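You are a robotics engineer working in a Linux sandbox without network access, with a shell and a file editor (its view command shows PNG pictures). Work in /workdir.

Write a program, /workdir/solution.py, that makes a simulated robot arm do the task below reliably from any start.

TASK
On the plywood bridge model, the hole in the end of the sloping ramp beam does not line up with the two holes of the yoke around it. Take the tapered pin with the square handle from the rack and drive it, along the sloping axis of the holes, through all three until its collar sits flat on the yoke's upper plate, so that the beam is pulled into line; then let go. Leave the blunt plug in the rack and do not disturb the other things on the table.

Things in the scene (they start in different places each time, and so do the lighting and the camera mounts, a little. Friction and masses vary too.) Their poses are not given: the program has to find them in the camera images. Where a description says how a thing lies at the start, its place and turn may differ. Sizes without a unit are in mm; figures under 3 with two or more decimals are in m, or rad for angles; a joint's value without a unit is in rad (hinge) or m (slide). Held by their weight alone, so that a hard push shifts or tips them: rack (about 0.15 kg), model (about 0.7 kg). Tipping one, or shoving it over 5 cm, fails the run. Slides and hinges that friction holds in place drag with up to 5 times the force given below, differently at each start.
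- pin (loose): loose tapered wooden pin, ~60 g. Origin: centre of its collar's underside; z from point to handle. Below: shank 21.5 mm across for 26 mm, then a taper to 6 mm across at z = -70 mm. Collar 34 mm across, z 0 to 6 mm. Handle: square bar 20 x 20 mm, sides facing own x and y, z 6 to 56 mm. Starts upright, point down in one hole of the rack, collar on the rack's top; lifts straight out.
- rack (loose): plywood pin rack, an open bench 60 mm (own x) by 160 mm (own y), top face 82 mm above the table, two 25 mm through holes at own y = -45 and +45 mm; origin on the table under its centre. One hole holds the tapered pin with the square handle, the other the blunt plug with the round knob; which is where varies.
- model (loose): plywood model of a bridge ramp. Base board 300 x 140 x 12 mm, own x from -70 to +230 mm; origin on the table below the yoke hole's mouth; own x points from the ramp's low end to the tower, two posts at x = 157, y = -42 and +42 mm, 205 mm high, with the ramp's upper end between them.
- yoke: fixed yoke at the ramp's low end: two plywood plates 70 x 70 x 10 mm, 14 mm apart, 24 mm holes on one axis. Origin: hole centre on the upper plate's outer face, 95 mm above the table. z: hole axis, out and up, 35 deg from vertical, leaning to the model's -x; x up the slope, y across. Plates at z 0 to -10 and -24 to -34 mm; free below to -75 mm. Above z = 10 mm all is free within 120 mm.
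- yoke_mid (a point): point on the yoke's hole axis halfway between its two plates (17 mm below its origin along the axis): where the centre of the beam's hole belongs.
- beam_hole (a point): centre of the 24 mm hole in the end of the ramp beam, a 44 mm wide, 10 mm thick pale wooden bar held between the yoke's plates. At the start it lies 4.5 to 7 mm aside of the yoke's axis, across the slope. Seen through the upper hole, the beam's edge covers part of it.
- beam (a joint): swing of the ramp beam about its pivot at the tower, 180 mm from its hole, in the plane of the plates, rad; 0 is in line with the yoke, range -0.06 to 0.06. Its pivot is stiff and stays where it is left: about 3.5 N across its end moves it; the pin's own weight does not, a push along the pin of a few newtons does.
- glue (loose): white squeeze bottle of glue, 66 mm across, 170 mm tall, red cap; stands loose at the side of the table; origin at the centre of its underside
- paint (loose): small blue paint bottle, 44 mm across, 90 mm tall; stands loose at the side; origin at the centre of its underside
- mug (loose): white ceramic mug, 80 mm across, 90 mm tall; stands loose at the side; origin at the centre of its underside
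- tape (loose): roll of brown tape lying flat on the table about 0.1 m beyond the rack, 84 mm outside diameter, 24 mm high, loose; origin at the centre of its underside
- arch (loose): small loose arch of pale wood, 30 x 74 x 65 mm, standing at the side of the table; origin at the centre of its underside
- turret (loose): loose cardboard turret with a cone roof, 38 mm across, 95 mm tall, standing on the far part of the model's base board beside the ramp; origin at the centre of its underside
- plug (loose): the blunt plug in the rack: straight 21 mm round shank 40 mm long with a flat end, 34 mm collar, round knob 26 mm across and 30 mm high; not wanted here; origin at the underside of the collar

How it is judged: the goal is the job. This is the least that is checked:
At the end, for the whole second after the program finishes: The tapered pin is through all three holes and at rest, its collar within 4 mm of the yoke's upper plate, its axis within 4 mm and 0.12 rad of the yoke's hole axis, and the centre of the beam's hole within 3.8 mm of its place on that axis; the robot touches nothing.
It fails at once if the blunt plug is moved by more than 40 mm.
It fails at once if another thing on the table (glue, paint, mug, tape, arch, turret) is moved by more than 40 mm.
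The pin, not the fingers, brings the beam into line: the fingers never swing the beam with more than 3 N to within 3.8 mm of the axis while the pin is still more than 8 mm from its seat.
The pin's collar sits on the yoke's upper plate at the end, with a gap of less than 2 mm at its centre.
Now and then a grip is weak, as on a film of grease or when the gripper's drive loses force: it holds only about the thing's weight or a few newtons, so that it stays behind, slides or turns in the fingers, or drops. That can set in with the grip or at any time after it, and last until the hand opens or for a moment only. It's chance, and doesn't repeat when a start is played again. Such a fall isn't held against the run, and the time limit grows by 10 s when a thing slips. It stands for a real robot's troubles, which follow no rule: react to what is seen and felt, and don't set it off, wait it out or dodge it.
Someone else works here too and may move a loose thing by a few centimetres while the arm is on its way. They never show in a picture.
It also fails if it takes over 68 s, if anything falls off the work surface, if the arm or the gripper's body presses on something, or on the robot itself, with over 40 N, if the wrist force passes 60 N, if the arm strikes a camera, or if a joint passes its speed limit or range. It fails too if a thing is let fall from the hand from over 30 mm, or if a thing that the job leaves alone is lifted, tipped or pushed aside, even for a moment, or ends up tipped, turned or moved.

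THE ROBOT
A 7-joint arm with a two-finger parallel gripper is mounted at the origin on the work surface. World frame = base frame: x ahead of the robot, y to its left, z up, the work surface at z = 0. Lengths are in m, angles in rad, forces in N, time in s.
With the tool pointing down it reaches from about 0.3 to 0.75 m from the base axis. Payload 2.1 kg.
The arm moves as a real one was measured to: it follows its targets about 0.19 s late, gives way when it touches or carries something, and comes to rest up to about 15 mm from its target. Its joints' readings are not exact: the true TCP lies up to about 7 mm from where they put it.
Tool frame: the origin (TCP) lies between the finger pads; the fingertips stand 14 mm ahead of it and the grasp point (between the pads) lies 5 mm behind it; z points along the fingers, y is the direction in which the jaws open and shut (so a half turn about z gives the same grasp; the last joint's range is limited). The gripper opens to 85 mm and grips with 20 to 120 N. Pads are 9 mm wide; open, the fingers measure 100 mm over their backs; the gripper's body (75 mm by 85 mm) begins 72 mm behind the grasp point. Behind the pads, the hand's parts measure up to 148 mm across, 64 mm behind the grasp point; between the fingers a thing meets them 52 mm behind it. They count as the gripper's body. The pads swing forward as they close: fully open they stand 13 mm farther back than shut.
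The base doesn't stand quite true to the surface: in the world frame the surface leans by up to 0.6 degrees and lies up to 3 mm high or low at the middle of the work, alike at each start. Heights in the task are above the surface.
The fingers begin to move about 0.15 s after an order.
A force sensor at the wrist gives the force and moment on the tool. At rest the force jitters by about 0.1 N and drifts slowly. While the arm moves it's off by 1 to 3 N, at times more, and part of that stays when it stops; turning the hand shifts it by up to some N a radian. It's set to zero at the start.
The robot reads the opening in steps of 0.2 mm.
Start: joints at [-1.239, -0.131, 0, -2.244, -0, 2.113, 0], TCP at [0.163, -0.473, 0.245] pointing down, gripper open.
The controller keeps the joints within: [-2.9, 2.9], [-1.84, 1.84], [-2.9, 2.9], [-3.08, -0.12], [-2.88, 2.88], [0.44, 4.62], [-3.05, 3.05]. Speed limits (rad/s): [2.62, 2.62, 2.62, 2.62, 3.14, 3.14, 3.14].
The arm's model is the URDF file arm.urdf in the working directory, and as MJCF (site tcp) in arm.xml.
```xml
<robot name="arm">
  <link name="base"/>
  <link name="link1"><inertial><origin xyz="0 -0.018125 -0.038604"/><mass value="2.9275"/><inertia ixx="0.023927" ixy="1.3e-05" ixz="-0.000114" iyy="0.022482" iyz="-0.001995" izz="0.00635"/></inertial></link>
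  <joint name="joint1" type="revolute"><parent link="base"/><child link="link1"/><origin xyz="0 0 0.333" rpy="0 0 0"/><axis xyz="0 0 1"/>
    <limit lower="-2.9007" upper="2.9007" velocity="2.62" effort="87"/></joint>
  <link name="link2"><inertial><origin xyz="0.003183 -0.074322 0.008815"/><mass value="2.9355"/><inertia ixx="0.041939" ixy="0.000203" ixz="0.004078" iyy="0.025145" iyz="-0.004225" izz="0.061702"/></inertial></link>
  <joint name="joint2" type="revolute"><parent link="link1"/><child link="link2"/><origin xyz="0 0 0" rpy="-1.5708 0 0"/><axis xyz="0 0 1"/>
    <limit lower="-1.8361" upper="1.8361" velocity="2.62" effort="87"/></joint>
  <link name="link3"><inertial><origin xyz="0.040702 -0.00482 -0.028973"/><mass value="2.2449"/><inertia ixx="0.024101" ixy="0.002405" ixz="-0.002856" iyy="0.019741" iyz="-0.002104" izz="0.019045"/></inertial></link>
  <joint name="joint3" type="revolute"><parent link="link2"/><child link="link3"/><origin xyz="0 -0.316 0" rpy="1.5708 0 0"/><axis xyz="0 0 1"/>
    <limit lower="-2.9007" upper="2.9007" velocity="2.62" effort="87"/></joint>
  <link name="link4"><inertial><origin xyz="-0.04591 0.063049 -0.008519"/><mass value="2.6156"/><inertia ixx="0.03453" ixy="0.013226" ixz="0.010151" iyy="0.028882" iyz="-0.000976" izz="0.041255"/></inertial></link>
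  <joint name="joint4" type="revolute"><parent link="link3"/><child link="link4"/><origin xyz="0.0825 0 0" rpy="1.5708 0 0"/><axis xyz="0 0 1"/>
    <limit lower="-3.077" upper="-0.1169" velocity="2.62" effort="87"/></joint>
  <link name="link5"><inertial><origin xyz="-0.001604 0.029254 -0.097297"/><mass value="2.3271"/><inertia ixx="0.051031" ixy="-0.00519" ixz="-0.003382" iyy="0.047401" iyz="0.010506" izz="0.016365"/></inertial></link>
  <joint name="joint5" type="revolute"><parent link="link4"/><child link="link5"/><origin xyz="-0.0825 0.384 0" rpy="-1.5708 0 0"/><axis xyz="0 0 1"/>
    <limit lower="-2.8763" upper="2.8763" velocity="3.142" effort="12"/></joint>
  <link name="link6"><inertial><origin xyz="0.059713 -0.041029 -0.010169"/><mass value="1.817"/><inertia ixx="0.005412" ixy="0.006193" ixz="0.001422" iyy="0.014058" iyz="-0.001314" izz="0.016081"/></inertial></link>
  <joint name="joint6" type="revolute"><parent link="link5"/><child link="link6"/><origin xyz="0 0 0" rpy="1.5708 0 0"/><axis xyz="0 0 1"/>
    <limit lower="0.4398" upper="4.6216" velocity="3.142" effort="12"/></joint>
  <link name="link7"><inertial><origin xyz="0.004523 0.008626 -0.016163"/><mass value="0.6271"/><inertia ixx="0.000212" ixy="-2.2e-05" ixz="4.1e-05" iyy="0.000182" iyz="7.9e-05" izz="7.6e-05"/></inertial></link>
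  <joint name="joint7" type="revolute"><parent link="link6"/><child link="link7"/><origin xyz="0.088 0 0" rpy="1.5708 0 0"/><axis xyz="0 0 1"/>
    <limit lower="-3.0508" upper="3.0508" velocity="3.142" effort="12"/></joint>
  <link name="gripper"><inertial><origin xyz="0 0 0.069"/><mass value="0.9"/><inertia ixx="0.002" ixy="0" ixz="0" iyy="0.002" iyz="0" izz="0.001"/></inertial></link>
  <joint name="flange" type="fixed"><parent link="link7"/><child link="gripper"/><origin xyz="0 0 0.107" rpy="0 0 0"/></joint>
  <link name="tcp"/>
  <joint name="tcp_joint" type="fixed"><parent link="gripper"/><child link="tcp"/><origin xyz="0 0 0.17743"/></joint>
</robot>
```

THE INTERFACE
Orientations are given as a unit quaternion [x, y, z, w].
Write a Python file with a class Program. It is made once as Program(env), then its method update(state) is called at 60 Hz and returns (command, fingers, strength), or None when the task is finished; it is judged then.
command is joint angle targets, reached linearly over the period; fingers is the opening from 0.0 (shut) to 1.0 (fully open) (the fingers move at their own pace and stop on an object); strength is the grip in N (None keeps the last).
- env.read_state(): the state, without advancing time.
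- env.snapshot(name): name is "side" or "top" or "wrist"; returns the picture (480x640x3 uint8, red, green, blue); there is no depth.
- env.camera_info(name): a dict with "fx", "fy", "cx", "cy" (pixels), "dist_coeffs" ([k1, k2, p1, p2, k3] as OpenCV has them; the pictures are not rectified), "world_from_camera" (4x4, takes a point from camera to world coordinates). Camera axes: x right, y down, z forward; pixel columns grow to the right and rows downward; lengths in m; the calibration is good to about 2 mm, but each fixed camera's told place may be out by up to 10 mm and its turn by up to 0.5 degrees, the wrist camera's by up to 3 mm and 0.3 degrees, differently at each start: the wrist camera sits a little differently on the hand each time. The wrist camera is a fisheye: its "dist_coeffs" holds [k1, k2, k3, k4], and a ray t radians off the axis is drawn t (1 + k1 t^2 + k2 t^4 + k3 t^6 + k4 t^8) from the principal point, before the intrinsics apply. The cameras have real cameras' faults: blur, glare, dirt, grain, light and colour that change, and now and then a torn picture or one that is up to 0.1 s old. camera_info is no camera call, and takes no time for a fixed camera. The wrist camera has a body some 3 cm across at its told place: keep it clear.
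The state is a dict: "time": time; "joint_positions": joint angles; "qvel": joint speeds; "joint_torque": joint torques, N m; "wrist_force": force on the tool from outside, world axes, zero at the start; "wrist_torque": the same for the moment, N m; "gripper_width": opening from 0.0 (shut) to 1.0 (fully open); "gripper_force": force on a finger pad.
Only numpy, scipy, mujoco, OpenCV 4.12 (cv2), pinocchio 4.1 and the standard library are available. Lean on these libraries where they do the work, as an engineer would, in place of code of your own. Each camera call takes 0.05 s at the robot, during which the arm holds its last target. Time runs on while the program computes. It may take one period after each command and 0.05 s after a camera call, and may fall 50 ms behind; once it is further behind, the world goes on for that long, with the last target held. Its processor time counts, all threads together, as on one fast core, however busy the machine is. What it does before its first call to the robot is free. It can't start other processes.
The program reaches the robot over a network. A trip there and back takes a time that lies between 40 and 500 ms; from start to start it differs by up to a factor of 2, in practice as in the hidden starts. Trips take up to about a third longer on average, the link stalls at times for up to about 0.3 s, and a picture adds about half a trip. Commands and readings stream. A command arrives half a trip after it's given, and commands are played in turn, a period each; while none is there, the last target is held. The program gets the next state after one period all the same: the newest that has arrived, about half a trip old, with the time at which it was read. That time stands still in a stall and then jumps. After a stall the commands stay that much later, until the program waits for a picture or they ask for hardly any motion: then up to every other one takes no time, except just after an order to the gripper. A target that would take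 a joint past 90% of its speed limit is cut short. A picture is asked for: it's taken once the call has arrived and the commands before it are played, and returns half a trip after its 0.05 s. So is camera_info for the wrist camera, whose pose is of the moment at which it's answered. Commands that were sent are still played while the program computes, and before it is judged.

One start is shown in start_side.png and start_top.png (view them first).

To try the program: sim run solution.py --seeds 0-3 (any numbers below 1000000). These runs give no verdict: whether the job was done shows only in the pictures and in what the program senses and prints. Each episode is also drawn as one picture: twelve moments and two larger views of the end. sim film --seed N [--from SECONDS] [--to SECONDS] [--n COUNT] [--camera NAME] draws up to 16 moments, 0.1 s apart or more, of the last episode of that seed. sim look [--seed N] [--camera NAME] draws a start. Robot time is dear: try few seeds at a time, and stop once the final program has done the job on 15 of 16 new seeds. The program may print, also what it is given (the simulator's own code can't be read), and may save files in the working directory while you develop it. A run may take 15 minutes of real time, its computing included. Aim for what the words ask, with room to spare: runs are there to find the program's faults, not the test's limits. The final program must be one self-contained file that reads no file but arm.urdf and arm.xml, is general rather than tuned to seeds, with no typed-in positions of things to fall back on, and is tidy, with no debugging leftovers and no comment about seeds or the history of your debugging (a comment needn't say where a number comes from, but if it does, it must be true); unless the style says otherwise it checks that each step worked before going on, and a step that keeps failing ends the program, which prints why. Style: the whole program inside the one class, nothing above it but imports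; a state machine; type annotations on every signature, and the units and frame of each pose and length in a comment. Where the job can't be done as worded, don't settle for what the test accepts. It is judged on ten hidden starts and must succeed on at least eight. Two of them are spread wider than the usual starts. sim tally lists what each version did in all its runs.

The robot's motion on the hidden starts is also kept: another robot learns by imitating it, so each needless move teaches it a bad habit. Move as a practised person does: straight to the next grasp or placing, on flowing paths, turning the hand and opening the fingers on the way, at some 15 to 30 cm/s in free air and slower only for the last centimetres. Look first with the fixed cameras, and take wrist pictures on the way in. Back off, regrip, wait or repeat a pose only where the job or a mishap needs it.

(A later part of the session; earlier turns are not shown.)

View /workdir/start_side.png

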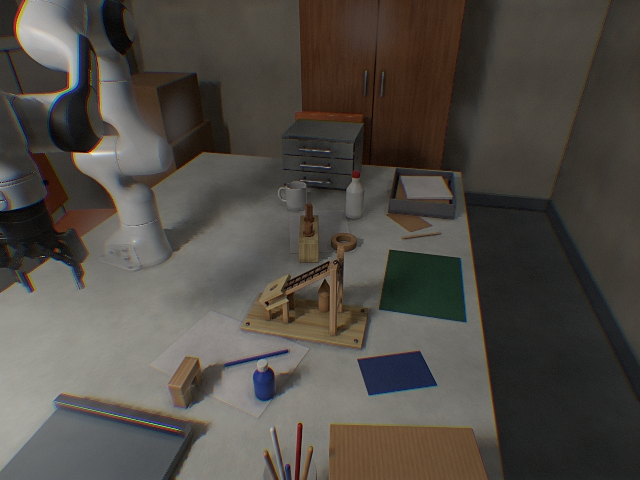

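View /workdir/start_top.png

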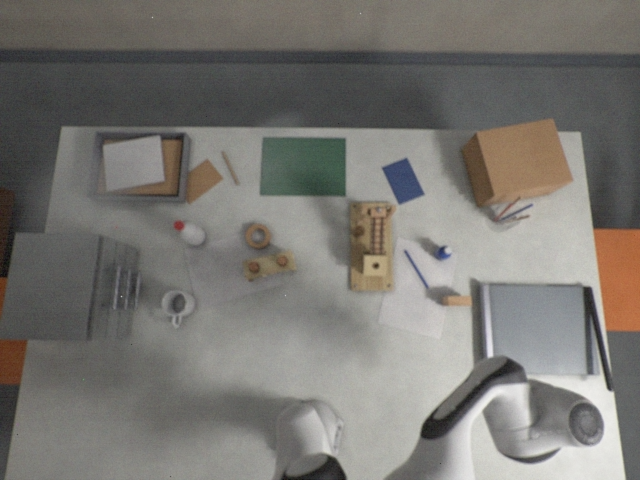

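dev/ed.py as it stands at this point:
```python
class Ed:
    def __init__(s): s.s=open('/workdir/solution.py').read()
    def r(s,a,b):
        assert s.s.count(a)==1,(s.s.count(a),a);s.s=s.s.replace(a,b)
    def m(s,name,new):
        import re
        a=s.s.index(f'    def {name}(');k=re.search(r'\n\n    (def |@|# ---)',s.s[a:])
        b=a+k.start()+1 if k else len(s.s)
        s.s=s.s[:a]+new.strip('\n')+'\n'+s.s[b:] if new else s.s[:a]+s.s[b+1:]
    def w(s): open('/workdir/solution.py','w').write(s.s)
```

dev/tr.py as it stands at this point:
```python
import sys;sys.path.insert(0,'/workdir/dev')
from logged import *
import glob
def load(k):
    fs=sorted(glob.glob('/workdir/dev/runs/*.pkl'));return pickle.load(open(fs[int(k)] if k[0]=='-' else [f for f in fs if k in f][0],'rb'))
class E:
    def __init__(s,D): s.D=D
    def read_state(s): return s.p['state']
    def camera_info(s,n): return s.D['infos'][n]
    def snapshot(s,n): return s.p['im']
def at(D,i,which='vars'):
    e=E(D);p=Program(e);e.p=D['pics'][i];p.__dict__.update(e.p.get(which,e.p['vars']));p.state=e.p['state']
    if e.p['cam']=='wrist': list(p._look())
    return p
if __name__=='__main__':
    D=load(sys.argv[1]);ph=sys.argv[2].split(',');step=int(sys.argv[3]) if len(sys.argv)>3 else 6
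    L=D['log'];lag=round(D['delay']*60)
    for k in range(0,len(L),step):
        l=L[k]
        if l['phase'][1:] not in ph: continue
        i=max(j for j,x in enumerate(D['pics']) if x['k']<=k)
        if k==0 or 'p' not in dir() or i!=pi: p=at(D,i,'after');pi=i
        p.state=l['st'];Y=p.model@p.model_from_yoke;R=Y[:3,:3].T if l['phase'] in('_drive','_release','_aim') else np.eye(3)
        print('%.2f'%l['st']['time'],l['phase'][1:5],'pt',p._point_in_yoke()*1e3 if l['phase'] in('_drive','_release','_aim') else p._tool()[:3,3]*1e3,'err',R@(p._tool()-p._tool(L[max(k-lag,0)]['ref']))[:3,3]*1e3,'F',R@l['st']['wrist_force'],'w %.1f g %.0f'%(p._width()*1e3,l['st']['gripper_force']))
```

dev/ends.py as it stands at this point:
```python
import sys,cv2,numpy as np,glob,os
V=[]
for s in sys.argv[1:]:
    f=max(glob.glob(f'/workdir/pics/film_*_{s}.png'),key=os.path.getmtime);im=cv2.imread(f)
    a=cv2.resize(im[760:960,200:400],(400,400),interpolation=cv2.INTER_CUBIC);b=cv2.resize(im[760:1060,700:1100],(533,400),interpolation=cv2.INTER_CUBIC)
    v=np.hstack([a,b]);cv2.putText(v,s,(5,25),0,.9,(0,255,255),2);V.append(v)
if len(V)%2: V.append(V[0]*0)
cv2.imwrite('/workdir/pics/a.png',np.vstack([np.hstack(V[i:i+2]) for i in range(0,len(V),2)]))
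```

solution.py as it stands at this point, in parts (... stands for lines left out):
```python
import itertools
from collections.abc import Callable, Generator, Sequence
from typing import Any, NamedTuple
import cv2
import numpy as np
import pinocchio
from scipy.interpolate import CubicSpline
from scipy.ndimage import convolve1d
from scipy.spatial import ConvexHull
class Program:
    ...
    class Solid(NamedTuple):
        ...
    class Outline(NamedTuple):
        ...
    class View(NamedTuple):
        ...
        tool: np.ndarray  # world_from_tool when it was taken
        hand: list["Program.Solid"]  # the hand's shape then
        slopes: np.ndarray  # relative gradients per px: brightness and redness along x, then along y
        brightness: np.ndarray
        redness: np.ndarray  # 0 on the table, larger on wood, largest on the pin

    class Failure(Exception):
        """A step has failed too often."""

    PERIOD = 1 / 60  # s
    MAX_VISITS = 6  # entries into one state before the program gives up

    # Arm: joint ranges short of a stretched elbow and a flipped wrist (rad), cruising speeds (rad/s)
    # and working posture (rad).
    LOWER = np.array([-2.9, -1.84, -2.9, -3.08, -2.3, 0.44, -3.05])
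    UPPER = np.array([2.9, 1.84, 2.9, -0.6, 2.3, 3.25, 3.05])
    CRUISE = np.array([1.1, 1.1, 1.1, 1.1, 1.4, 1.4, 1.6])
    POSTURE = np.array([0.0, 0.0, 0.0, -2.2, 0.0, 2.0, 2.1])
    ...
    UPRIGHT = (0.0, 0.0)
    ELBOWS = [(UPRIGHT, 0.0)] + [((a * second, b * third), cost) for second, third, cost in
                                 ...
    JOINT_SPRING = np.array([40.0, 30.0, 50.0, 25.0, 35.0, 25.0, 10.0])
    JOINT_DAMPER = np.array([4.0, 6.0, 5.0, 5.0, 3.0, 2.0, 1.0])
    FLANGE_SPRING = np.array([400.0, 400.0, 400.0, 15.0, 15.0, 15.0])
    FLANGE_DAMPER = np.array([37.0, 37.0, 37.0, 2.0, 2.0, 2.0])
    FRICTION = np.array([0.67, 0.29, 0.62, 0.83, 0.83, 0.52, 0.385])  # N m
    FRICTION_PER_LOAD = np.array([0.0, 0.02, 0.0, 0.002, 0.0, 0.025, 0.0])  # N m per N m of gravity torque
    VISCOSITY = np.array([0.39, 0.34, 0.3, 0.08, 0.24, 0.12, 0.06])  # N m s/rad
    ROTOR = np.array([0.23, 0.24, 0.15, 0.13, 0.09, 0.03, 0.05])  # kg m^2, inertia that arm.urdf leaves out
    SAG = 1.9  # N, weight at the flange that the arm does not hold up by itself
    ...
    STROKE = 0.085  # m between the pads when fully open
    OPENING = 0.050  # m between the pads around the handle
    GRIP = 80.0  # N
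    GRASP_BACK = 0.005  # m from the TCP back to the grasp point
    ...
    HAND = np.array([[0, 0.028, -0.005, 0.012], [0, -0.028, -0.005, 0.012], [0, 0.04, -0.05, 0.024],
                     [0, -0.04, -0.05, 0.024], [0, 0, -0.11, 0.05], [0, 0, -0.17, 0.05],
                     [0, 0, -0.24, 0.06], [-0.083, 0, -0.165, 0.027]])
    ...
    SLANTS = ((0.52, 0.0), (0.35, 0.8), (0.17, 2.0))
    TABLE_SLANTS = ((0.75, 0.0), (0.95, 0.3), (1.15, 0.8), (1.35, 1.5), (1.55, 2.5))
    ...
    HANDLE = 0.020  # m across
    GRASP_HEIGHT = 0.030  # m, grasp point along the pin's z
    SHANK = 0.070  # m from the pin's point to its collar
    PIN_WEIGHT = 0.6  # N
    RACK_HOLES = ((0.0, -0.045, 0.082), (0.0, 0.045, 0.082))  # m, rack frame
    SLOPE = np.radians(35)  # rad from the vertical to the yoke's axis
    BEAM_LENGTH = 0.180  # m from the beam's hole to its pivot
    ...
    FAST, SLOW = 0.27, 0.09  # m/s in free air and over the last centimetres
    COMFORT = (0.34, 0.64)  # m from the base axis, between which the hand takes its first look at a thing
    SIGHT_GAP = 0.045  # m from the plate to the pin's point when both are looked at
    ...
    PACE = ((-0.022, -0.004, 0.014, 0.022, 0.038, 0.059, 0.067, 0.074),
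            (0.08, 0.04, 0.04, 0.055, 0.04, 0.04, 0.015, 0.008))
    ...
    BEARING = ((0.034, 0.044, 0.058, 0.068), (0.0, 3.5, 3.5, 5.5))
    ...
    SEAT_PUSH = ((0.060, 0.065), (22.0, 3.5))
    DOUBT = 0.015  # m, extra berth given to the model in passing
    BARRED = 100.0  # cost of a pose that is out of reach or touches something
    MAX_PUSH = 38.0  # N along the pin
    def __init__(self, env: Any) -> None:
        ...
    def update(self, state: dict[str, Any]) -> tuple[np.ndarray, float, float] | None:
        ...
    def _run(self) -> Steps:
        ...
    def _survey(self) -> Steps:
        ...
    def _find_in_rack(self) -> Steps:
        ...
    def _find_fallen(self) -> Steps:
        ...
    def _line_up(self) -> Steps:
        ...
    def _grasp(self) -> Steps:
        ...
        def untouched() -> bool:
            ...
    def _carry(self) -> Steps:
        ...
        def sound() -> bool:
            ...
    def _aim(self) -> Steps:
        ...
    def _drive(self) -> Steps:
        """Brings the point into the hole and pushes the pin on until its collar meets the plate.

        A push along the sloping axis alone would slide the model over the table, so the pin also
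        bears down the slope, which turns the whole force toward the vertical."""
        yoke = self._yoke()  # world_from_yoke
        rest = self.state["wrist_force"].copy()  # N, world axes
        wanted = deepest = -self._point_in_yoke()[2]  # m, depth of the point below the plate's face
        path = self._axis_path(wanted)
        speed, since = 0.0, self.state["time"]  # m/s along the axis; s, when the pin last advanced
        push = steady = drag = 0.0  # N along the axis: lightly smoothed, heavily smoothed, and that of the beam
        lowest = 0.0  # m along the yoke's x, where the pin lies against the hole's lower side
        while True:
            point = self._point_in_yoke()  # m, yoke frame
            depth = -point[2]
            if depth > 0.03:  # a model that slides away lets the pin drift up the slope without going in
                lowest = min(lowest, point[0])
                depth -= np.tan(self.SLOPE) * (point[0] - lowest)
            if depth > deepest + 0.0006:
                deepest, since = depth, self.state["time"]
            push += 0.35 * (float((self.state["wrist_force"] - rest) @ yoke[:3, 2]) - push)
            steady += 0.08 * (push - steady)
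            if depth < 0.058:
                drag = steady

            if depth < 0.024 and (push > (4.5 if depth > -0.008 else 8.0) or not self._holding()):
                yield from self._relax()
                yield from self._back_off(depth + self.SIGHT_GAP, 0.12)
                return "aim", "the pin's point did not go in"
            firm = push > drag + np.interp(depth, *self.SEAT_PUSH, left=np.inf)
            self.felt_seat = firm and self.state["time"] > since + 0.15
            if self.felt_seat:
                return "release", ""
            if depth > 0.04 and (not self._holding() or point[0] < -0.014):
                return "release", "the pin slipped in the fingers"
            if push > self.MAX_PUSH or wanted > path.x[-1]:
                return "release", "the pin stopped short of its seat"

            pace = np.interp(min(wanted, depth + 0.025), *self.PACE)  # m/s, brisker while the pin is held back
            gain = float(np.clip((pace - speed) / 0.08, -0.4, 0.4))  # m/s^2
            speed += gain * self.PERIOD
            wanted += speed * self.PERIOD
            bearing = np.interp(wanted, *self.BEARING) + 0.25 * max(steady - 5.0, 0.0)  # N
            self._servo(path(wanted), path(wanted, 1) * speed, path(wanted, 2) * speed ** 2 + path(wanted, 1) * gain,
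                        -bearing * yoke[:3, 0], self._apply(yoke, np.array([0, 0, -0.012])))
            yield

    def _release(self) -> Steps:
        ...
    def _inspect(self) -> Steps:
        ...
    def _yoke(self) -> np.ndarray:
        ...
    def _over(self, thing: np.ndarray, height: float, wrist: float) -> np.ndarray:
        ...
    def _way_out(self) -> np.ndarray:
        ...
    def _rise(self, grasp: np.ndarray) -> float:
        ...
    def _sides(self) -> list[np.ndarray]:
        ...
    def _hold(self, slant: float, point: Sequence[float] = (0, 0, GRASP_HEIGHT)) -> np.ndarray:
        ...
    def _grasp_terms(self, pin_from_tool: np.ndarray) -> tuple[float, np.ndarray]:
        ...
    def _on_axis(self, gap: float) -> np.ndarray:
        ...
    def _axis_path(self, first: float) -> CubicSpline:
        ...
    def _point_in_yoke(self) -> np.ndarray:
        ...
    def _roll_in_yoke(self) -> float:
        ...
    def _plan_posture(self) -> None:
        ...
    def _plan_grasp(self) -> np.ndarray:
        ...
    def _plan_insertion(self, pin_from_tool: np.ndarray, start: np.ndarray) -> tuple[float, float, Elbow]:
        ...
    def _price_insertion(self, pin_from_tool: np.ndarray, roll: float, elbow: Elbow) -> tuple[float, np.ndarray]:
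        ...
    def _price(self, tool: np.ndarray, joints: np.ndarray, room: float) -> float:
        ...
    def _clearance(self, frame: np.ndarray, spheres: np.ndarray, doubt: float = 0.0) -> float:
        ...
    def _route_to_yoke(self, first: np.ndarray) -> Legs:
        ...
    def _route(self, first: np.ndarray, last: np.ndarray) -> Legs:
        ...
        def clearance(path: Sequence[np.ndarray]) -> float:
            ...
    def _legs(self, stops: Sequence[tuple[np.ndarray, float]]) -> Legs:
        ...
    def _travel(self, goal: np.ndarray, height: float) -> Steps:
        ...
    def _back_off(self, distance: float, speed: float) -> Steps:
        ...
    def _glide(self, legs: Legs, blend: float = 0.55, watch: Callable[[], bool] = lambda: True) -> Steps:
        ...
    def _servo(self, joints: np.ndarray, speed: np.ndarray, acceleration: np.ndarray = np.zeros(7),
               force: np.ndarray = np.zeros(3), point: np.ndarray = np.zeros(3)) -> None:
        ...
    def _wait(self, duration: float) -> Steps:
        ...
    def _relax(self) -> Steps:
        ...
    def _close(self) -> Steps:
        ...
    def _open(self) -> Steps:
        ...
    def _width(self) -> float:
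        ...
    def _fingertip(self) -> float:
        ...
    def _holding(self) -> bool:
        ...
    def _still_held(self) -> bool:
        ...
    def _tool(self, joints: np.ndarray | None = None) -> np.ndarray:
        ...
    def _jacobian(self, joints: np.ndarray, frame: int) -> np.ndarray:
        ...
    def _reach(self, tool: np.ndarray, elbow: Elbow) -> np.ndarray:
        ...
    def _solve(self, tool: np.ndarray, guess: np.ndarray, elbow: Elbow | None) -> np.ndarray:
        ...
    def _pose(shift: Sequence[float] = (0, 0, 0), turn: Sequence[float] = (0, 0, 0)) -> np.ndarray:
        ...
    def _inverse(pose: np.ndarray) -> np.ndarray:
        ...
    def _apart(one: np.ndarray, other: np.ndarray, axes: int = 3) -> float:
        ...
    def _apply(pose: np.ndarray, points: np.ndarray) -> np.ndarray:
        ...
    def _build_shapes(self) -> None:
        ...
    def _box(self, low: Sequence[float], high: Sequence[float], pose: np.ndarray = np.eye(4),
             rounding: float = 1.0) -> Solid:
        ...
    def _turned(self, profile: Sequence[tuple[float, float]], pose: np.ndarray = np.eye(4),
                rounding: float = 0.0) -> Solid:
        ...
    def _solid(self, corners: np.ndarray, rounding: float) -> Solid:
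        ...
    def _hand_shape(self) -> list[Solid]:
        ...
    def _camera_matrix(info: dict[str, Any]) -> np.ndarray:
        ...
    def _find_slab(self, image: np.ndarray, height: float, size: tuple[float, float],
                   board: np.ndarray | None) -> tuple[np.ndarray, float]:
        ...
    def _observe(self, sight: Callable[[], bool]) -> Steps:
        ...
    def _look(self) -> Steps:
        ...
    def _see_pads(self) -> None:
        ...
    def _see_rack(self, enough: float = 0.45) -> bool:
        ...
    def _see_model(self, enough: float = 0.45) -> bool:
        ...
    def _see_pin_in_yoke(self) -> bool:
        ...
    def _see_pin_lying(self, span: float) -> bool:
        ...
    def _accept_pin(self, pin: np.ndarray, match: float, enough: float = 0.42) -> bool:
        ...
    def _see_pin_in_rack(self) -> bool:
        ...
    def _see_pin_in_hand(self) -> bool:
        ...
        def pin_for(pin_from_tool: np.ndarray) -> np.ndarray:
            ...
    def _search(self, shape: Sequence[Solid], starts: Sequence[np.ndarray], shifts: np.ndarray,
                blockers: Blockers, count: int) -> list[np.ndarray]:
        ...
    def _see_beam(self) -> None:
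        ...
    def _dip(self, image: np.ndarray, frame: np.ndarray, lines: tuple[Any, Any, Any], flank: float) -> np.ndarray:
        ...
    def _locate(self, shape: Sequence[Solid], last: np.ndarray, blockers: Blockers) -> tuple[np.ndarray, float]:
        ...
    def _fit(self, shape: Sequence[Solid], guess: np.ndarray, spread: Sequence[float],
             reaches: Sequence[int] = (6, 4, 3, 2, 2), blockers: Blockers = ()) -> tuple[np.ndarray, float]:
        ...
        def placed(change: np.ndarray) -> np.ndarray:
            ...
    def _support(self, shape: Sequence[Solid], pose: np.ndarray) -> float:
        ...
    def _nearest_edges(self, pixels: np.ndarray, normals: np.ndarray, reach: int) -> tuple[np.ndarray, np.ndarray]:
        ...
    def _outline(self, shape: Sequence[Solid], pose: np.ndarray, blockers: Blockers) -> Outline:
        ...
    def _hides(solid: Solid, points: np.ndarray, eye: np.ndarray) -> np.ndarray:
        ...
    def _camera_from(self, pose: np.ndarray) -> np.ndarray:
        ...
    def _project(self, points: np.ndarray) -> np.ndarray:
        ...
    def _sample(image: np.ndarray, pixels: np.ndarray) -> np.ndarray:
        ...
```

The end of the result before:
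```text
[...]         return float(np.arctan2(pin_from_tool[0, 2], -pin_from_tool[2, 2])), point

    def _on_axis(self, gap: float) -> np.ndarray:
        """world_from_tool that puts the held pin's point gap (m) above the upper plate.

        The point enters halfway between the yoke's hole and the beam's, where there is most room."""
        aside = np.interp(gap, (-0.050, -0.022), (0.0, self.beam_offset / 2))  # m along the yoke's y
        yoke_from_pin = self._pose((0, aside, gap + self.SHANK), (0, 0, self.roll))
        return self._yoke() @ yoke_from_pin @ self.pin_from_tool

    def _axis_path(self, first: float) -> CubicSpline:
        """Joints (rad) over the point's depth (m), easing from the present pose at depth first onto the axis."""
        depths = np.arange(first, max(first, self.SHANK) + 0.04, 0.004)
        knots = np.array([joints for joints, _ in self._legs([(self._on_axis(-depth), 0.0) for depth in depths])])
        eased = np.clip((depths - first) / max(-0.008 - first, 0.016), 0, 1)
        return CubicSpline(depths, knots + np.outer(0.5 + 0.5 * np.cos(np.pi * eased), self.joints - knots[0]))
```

```bash
cd /workdir && python - <<'E'
import sys;sys.path.insert(0,'dev')
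from ed import *
e=Ed()
e.r('"""A step has failed too often."""','"""The job cannot go on; the message says why."""')
e.r("        push = steady = drag = 0.0  # N along the axis: lightly smoothed, heavily smoothed, and that of the beam\n",
"        push = steady = 0.0  # N along the axis, lightly and heavily smoothed\n        drag = 4.0  # N, push that the beam's hole takes, until it has been felt\n")
e.w()
E
cp solution.py dev/v8.py; cat > dev/over.py <<'E'
import cv2,glob,os,sys,subprocess,numpy as np
V=[]
for s in sys.argv[1:]:
    f=subprocess.run(['sim','film','--seed',s,'--n','2','--camera','top'],capture_output=True,text=True).stdout.split()[-1]
    im=cv2.GaussianBlur(cv2.imread(f,0),(0,0),.7).astype(float);a,b=im[110:330,120:480],im[110:330,720:1080];b=b*np.median(a/b)
    v=cv2.resize(np.clip(np.dstack([b,b,a])*1.4,0,255).astype(np.uint8),(655,400),interpolation=cv2.INTER_CUBIC)
    w=cv2.imread(max(glob.glob(f'/workdir/pics/film_*_{s}.png'),key=os.path.getmtime))[780:940,220:380]
    v=np.hstack([cv2.resize(w,(400,400),interpolation=cv2.INTER_CUBIC),v]);cv2.putText(v,s,(5,25),0,.9,(0,255,255),2);V.append(v)
cv2.imwrite('/workdir/pics/a.png',np.vstack([np.hstack(V[i:i+2]) for i in range(0,len(V),2)]))
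E
sim run solution.py --seeds 200-203 | grep -v -e printed -e drawn; sim tally | tail -1; python dev/over.py 200 201 202 203
```

View /workdir/pics/a.png

```text
seed 200: ran (16.24 s, 1.02 s of it while the program computed)
  peaks (forces smoothed over 0.04 s; joint_speed as a share of its limit): {'wrist_N': 8.99, 'joint_speed': 0.4}
    The pin is seated.
seed 201: ran (15.64 s, 1.06 s of it while the program computed)
  peaks (forces smoothed over 0.04 s; joint_speed as a share of its limit): {'wrist_N': 25.16, 'joint_speed': 0.45}
    The pin is seated.
seed 202: ran (15.12 s, 0.98 s of it while the program computed)
  peaks (forces smoothed over 0.04 s; joint_speed as a share of its limit): {'wrist_N': 23.98, 'joint_speed': 0.51}
    The pin is seated.
seed 203: ran (15.77 s, 1.02 s of it while the program computed)
  peaks (forces smoothed over 0.04 s; joint_speed as a share of its limit): {'wrist_N': 12.02, 'joint_speed': 0.38}
    The pin is seated.
4 run
version 13, solution.py as it stands: 4 runs, on seeds 200-203; peak wrist force 25 N, highest fall 0 mm, largest shift of a thing to be left alone 4 mm
```

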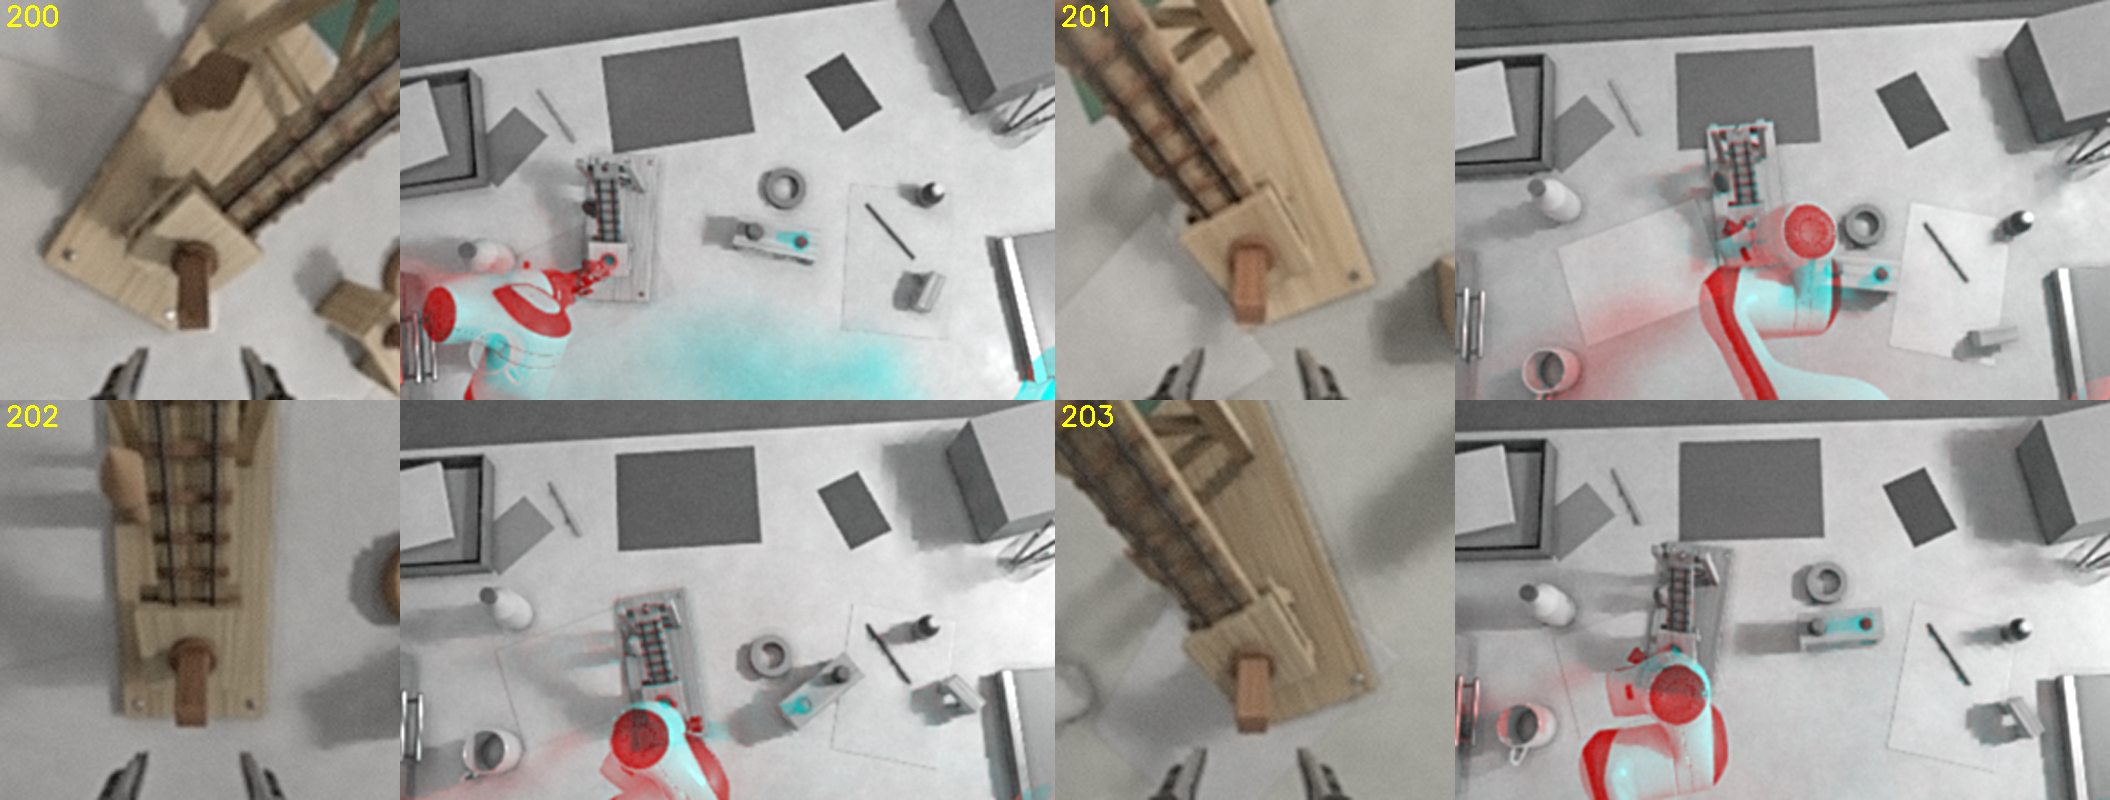

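```bash
cd /workdir && cat > dev/glue.py <<'E'
from tr import *
from scipy.ndimage import label,center_of_mass
np.set_printoptions(precision=0)
seen=set()
for f in sorted(glob.glob('/workdir/dev/runs/*.pkl'))[5:]:
    D=pickle.load(open(f,'rb'));im=cv2.GaussianBlur(D['pics'][0]['im'],(0,0),1).astype(float)+5;I=D['infos']['top'];p=at(D,1,'after')
    r=im[...,0]/np.maximum(im[...,1],im[...,2]);H,W=r.shape
    uv=np.stack(np.meshgrid(np.arange(W),np.arange(H)),-1).reshape(-1,1,2).astype(float);n=cv2.undistortPoints(uv,p._camera_matrix(I),np.array(I['dist_coeffs'])).reshape(-1,2)
    T=I['world_from_camera'];d=np.c_[n,np.ones(len(n))]@T[:3,:3].T;P=T[:3,3]+d*((.16-T[2,3])/d[:,2:]);ok=(P[:,0]>.3)&(P[:,0]<.78)&(P[:,1]>.2)&(P[:,1]<.5)
    g=P[(r.ravel()*ok).argmax()]
    best=9
    for l in D['log'][::5]:
        c=p._apply(p._tool(l['st']['joint_positions']),p.HAND[:,:3]);dd=np.hypot(np.maximum(np.hypot(*(c[:,:2]-g[:2]).T)-.033,0),np.maximum(c[:,2]-.17,0))-p.HAND[:,3]
        if dd.min()<best: best,ph,k=dd.min(),l['phase'],dd.argmin()
    print(f[-13:-4],'glue',g[:2]*1e3,'model',p.model[:2,3]*1e3,'rack',p.rack[:2,3]*1e3,'clear %.0f'%(best*1e3),ph,k)
E
python dev/glue.py
```

```text
020627.20 glue [621. 419.] model [495.  76.] rack [ 472. -121.] clear 273 _release 2
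020627.35 glue [619. 422.] model [540. 187.] rack [ 615. -114.] clear 155 _drive 2
020627.82 glue [613. 421.] model [ 454. -140.] rack [529. 127.] clear 171 _grasp 7
020631.23 glue [638. 404.] model [443. -86.] rack [411. 246.] clear 131 _carry 7
020650.00 glue [571. 418.] model [428. 177.] rack [ 526. -197.] clear 206 _release 2
020845.51 glue [638. 404.] model [443. -86.] rack [411. 246.] clear 125 _carry 7
021104.17 glue [638. 404.] model [443. -86.] rack [411. 246.] clear 128 _carry 7
021126.93 glue [540. 444.] model [466. 152.] rack [ 467. -170.] clear 214 _drive 2
021127.95 glue [556. 378.] model [389. 164.] rack [ 548. -136.] clear 181 _release 2
021128.26 glue [689. 381.] model [ 413. -150.] rack [592. 137.] clear 110 _grasp 7
021131.36 glue [602. 422.] model [ 477. -162.] rack [545. 152.] clear 149 _grasp 7
021152.63 glue [553. 392.] model [ 457. -182.] rack [581. 125.] clear 166 _grasp 7
021222.98 glue [650. 462.] model [477. 214.] rack [ 568. -142.] clear 209 _release 2
021256.16 glue [602. 422.] model [ 477. -162.] rack [544. 152.] clear 153 _grasp 7
021279.63 glue [560. 426.] model [ 511. -224.] rack [623.  96.] clear 211 _grasp 7
021280.17 glue [572. 410.] model [487.  93.] rack [ 433. -180.] clear 274 _find_fallen 2
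021285.26 glue [563. 441.] model [ 424. -155.] rack [564. 100.] clear 100 _grasp 7
021684.26 glue [560. 426.] model [ 511. -224.] rack [623.  96.] clear 210 _grasp 7
021688.35 glue [572. 410.] model [487.  93.] rack [ 433. -180.] clear 58 _carry 6
021858.07 glue [572. 423.] model [ 440. -205.] rack [611.  63.] clear 191 _grasp 7
021870.10 glue [634. 443.] model [ 487. -165.] rack [419. 192.] clear 159 _carry 7
021963.09 glue [613. 425.] model [483. 201.] rack [ 621. -101.] clear 162 _drive 2
021966.60 glue [584. 448.] model [ 493. -162.] rack [499.  22.] clear 237 _grasp 7
022060.53 glue [538. 480.] model [467. 186.] rack [ 467. -212.] clear 228 _drive 2
022088.40 glue [602. 422.] model [ 477. -162.] rack [545. 152.] clear 150 _grasp 7
022317.55 glue [595. 444.] model [429. 125.] rack [ 473. -174.] clear 267 _drive 2
022318.26 glue [630. 434.] model [ 552. -189.] rack [582.  28.] clear 157 _grasp 7
022318.60 glue [614. 433.] model [ 450. -212.] rack [491. 220.] clear 100 _carry 7
022321.76 glue [583. 425.] model [438. 129.] rack [ 554. -171.] clear 173 _release 7
022375.11 glue [533. 441.] model [ 507. -197.] rack [576.  12.] clear 187 _carry 7
022375.55 glue [557. 493.] model [505. 119.] rack [ 558. -341.] clear 271 _release 2
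022377.28 glue [623. 436.] model [506. 114.] rack [ 590. -310.] clear 254 _release 2
022384.39 glue [563. 402.] model [500. 203.] rack [ 551. -140.] clear 134 _drive 2
022427.83 glue [523. 426.] model [ 427. -163.] rack [615.  69.] clear 209 _grasp 7
022428.61 glue [595. 433.] model [ 497. -188.] rack [455.  94.] clear 202 _grasp 7
022428.70 glue [582. 433.] model [426.  86.] rack [ 578. -117.] clear 292 _drive 2
022428.94 glue [623. 367.] model [467. -24.] rack [ 602. -257.] clear 286 _release 7
022779.42 glue [623. 436.] model [506. 118.] rack [ 589. -309.] clear 255 _release 2
022848.05 glue [623. 436.] model [506. 118.] rack [ 589. -309.] clear 254 _release 2
```

```bash
cd /workdir && sim run solution.py --seeds 204-207 | grep -v -e printed -e drawn; sim tally | tail -1; python dev/over.py 204 205 206 207
```

View /workdir/pics/a.png

```text
seed 204: ran (15.12 s, 0.96 s of it while the program computed)
  peaks (forces smoothed over 0.04 s; joint_speed as a share of its limit): {'wrist_N': 12.79, 'joint_speed': 0.46}
    The pin is seated.
seed 205: ran (16.16 s, 0.98 s of it while the program computed)
  peaks (forces smoothed over 0.04 s; joint_speed as a share of its limit): {'wrist_N': 9.28, 'joint_speed': 0.46}
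    The pin is seated.
seed 206: ran (16.3 s, 1.03 s of it while the program computed)
  peaks (forces smoothed over 0.04 s; joint_speed as a share of its limit): {'wrist_N': 12.6, 'joint_speed': 0.41}
    The pin is seated.
seed 207: ran (16.37 s, 0.93 s of it while the program computed)
  peaks (forces smoothed over 0.04 s; joint_speed as a share of its limit): {'wrist_N': 8.73, 'joint_speed': 0.37}
    The pin is seated.
4 run
version 13, solution.py as it stands: 8 runs, on seeds 200-207; peak wrist force 25 N, highest fall 0 mm, largest shift of a thing to be left alone 4 mm
```

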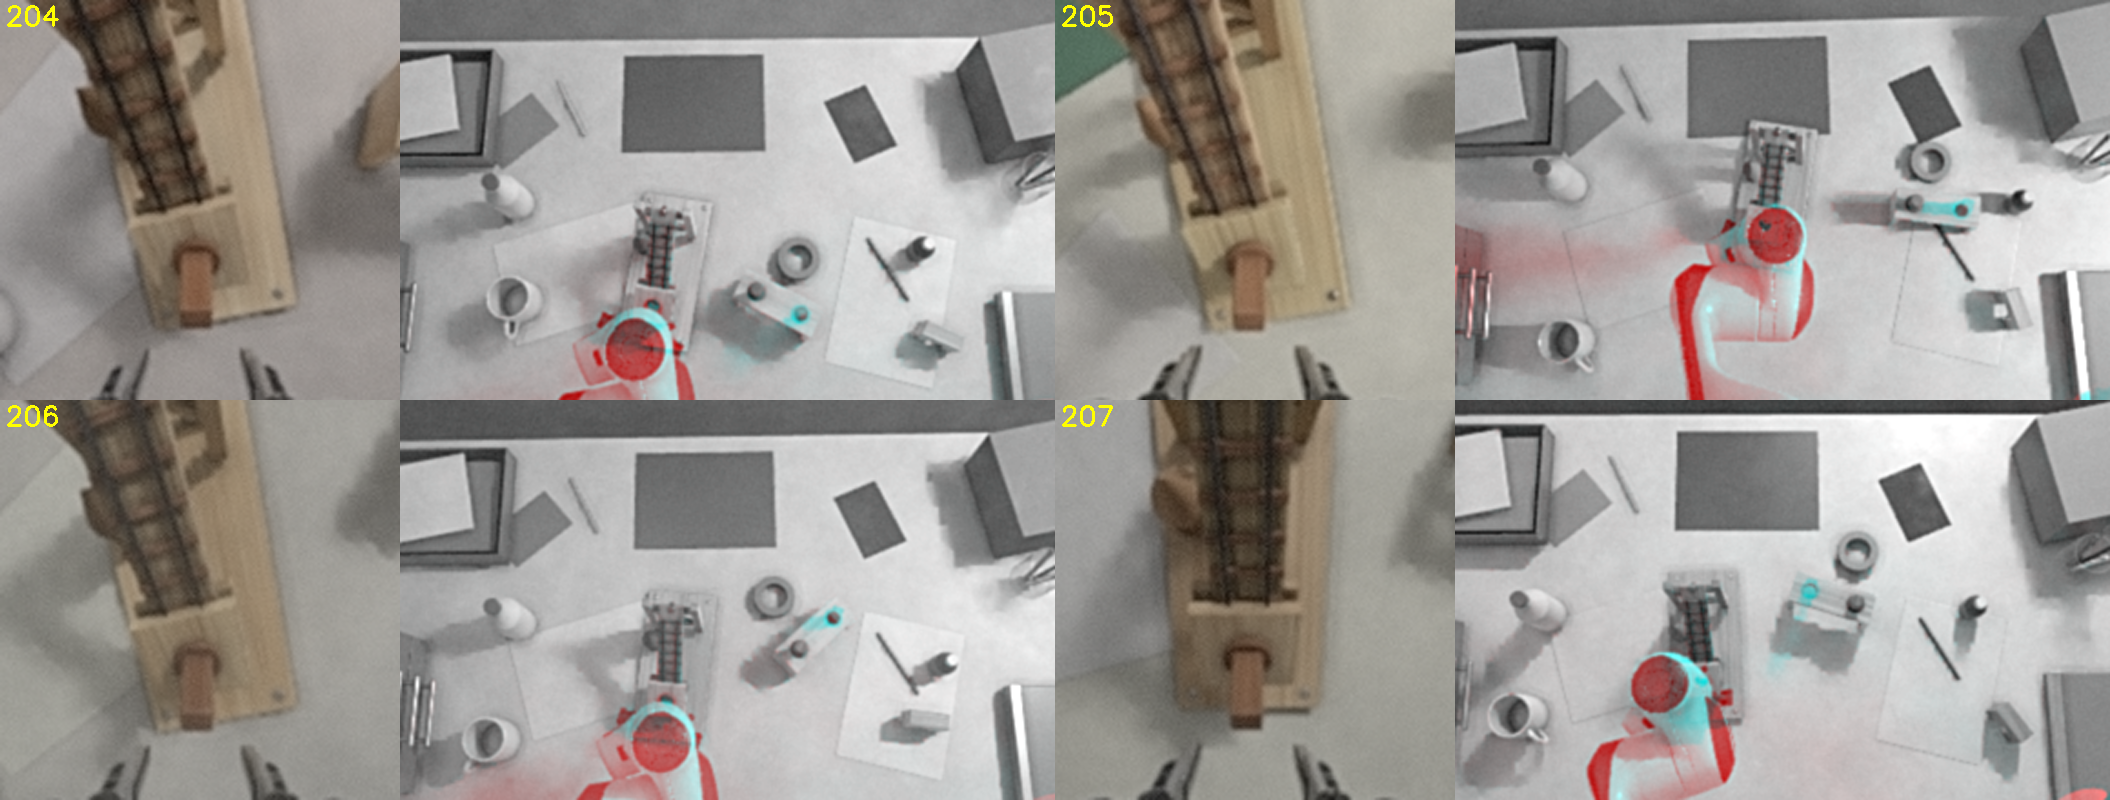

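```bash
cd /workdir && sim run solution.py --seeds 208-211 | grep -v -e printed -e drawn; sim tally | tail -1; python dev/over.py 208 209 210 211
```

View /workdir/pics/a.png

```text
seed 208: ran (17.12 s, 1.04 s of it while the program computed)
  peaks (forces smoothed over 0.04 s; joint_speed as a share of its limit): {'wrist_N': 25.32, 'joint_speed': 0.51}
    The pin is seated.
seed 209: ran (16.29 s, 0.93 s of it while the program computed)
  peaks (forces smoothed over 0.04 s; joint_speed as a share of its limit): {'wrist_N': 21.19, 'joint_speed': 0.4}
    The pin is seated.
seed 210: ran (16.64 s, 0.94 s of it while the program computed)
  peaks (forces smoothed over 0.04 s; joint_speed as a share of its limit): {'wrist_N': 10.88, 'joint_speed': 0.38}
    The pin is seated.
seed 211: ran (16.72 s, 1.0 s of it while the program computed)
  peaks (forces smoothed over 0.04 s; joint_speed as a share of its limit): {'wrist_N': 27.6, 'joint_speed': 0.42}
    The pin is seated.
4 run
version 13, solution.py as it stands: 12 runs, on seeds 200-211; peak wrist force 28 N, highest fall 0 mm, largest shift of a thing to be left alone 4 mm
```

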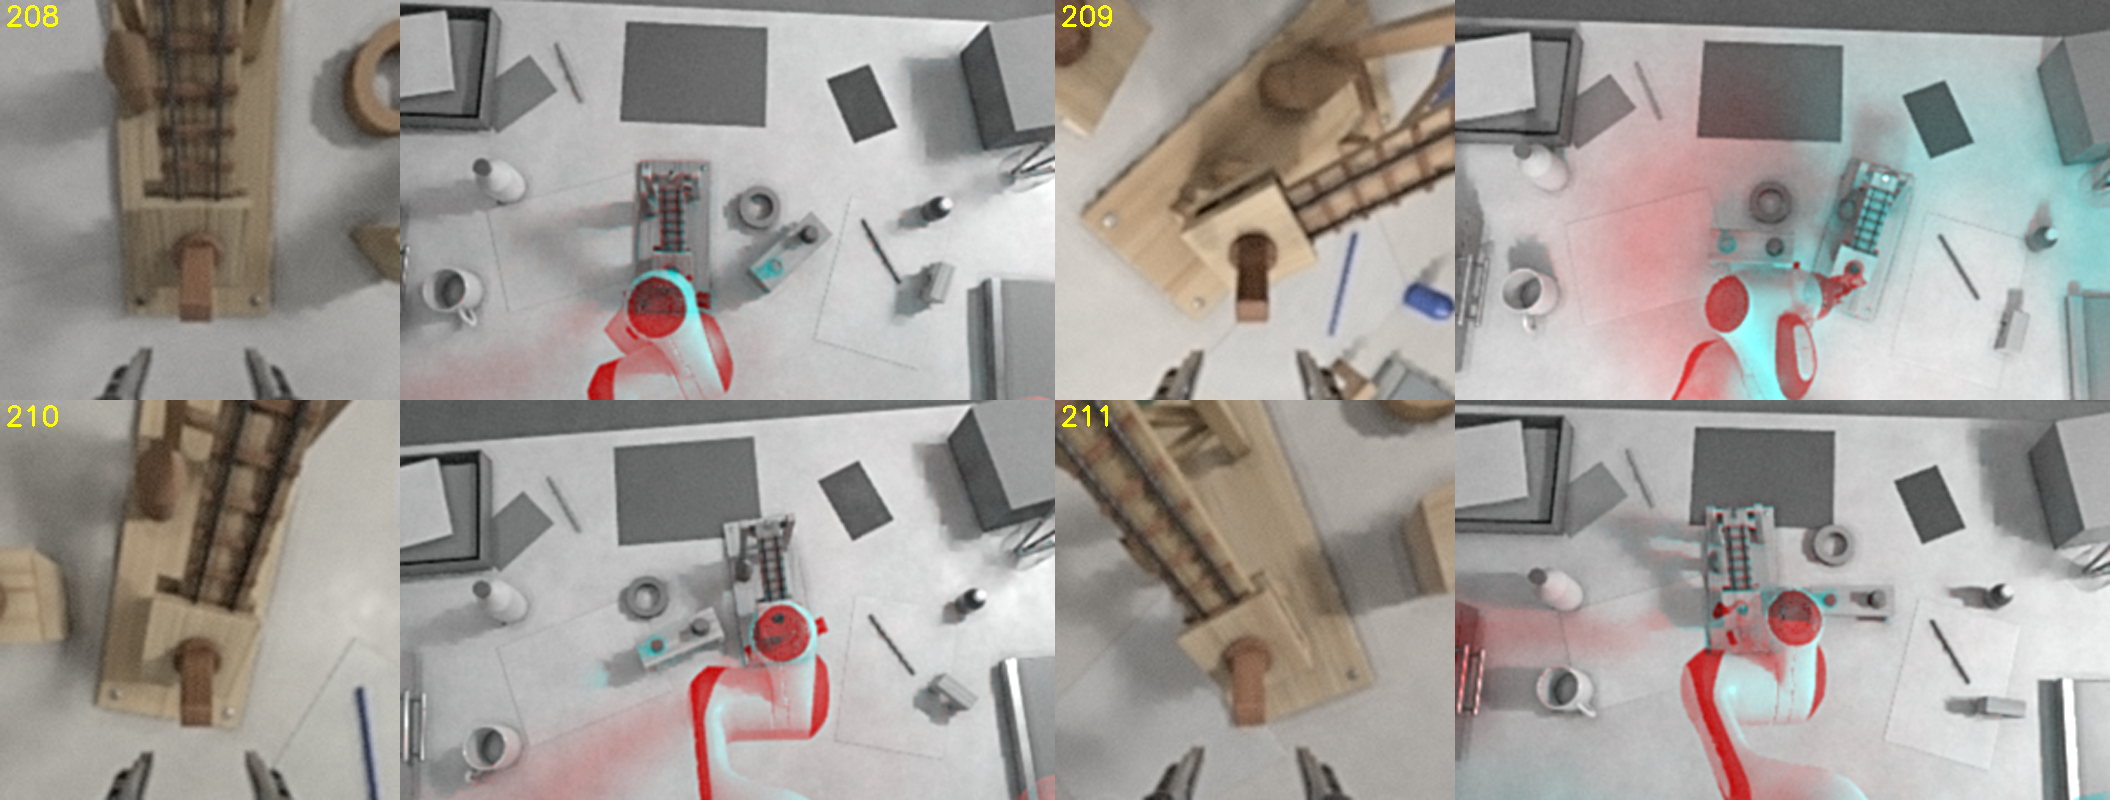

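```bash
cd /workdir && sim run solution.py --seeds 212-215 | grep -v -e printed -e drawn; sim tally | tail -5; python dev/over.py 212 213 214 215; cmp solution.py dev/v8.py && awk 'length>120' solution.py | wc -l; grep -n -i -E "seed|debug|TODO" solution.py; wc -l solution.py
```

View /workdir/pics/a.png

```text
seed 212: ran (16.97 s, 0.99 s of it while the program computed)
  peaks (forces smoothed over 0.04 s; joint_speed as a share of its limit): {'wrist_N': 11.49, 'joint_speed': 0.41}
    The pin is seated.
seed 213: ran (17.27 s, 1.02 s of it while the program computed)
  peaks (forces smoothed over 0.04 s; joint_speed as a share of its limit): {'wrist_N': 21.79, 'joint_speed': 0.42}
    The pin is seated.
seed 214: ran (16.77 s, 0.99 s of it while the program computed)
  peaks (forces smoothed over 0.04 s; joint_speed as a share of its limit): {'wrist_N': 9.12, 'joint_speed': 0.35}
    The pin is seated.
seed 215: ran (16.99 s, 0.95 s of it while the program computed)
  peaks (forces smoothed over 0.04 s; joint_speed as a share of its limit): {'wrist_N': 27.16, 'joint_speed': 0.42}
    The pin is seated.
4 run
version 9, dev/fault.py: 4 runs, on seeds 19-22; peak wrist force 39 N, highest fall 3 mm, largest shift of a thing to be left alone 12 mm
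version 10, dev/fault.py: 3 runs, on seeds 12,23,107; peak wrist force 28 N, highest fall 2 mm, largest shift of a thing to be left alone 5 mm
version 11, dev/logged.py: 13 runs, on seeds 100-111; peak wrist force 24 N, highest fall 0 mm, largest shift of a thing to be left alone 17 mm
version 12, solution.py: 4 runs, on seeds 112-115; peak wrist force 13 N, highest fall 0 mm, largest shift of a thing to be left alone 0 mm
version 13, solution.py as it stands: 16 runs, on seeds 200-215; peak wrist force 28 N, highest fall 0 mm, largest shift of a thing to be left alone 5 mm
0
1144 solution.py
```

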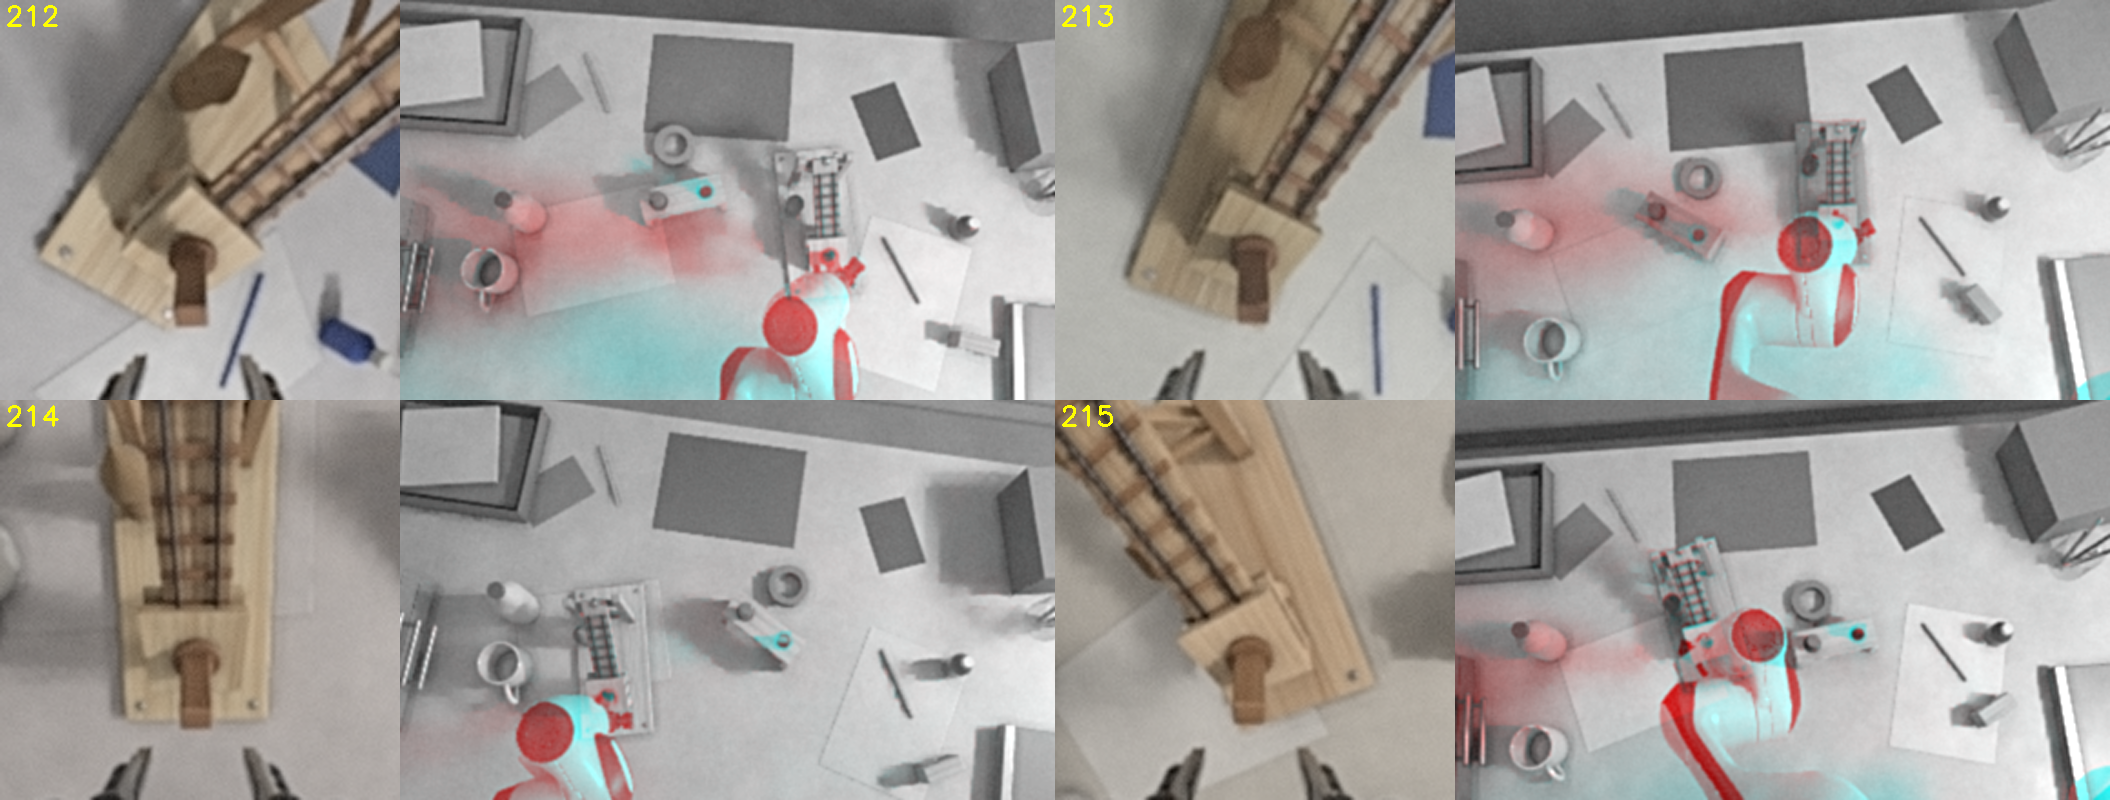

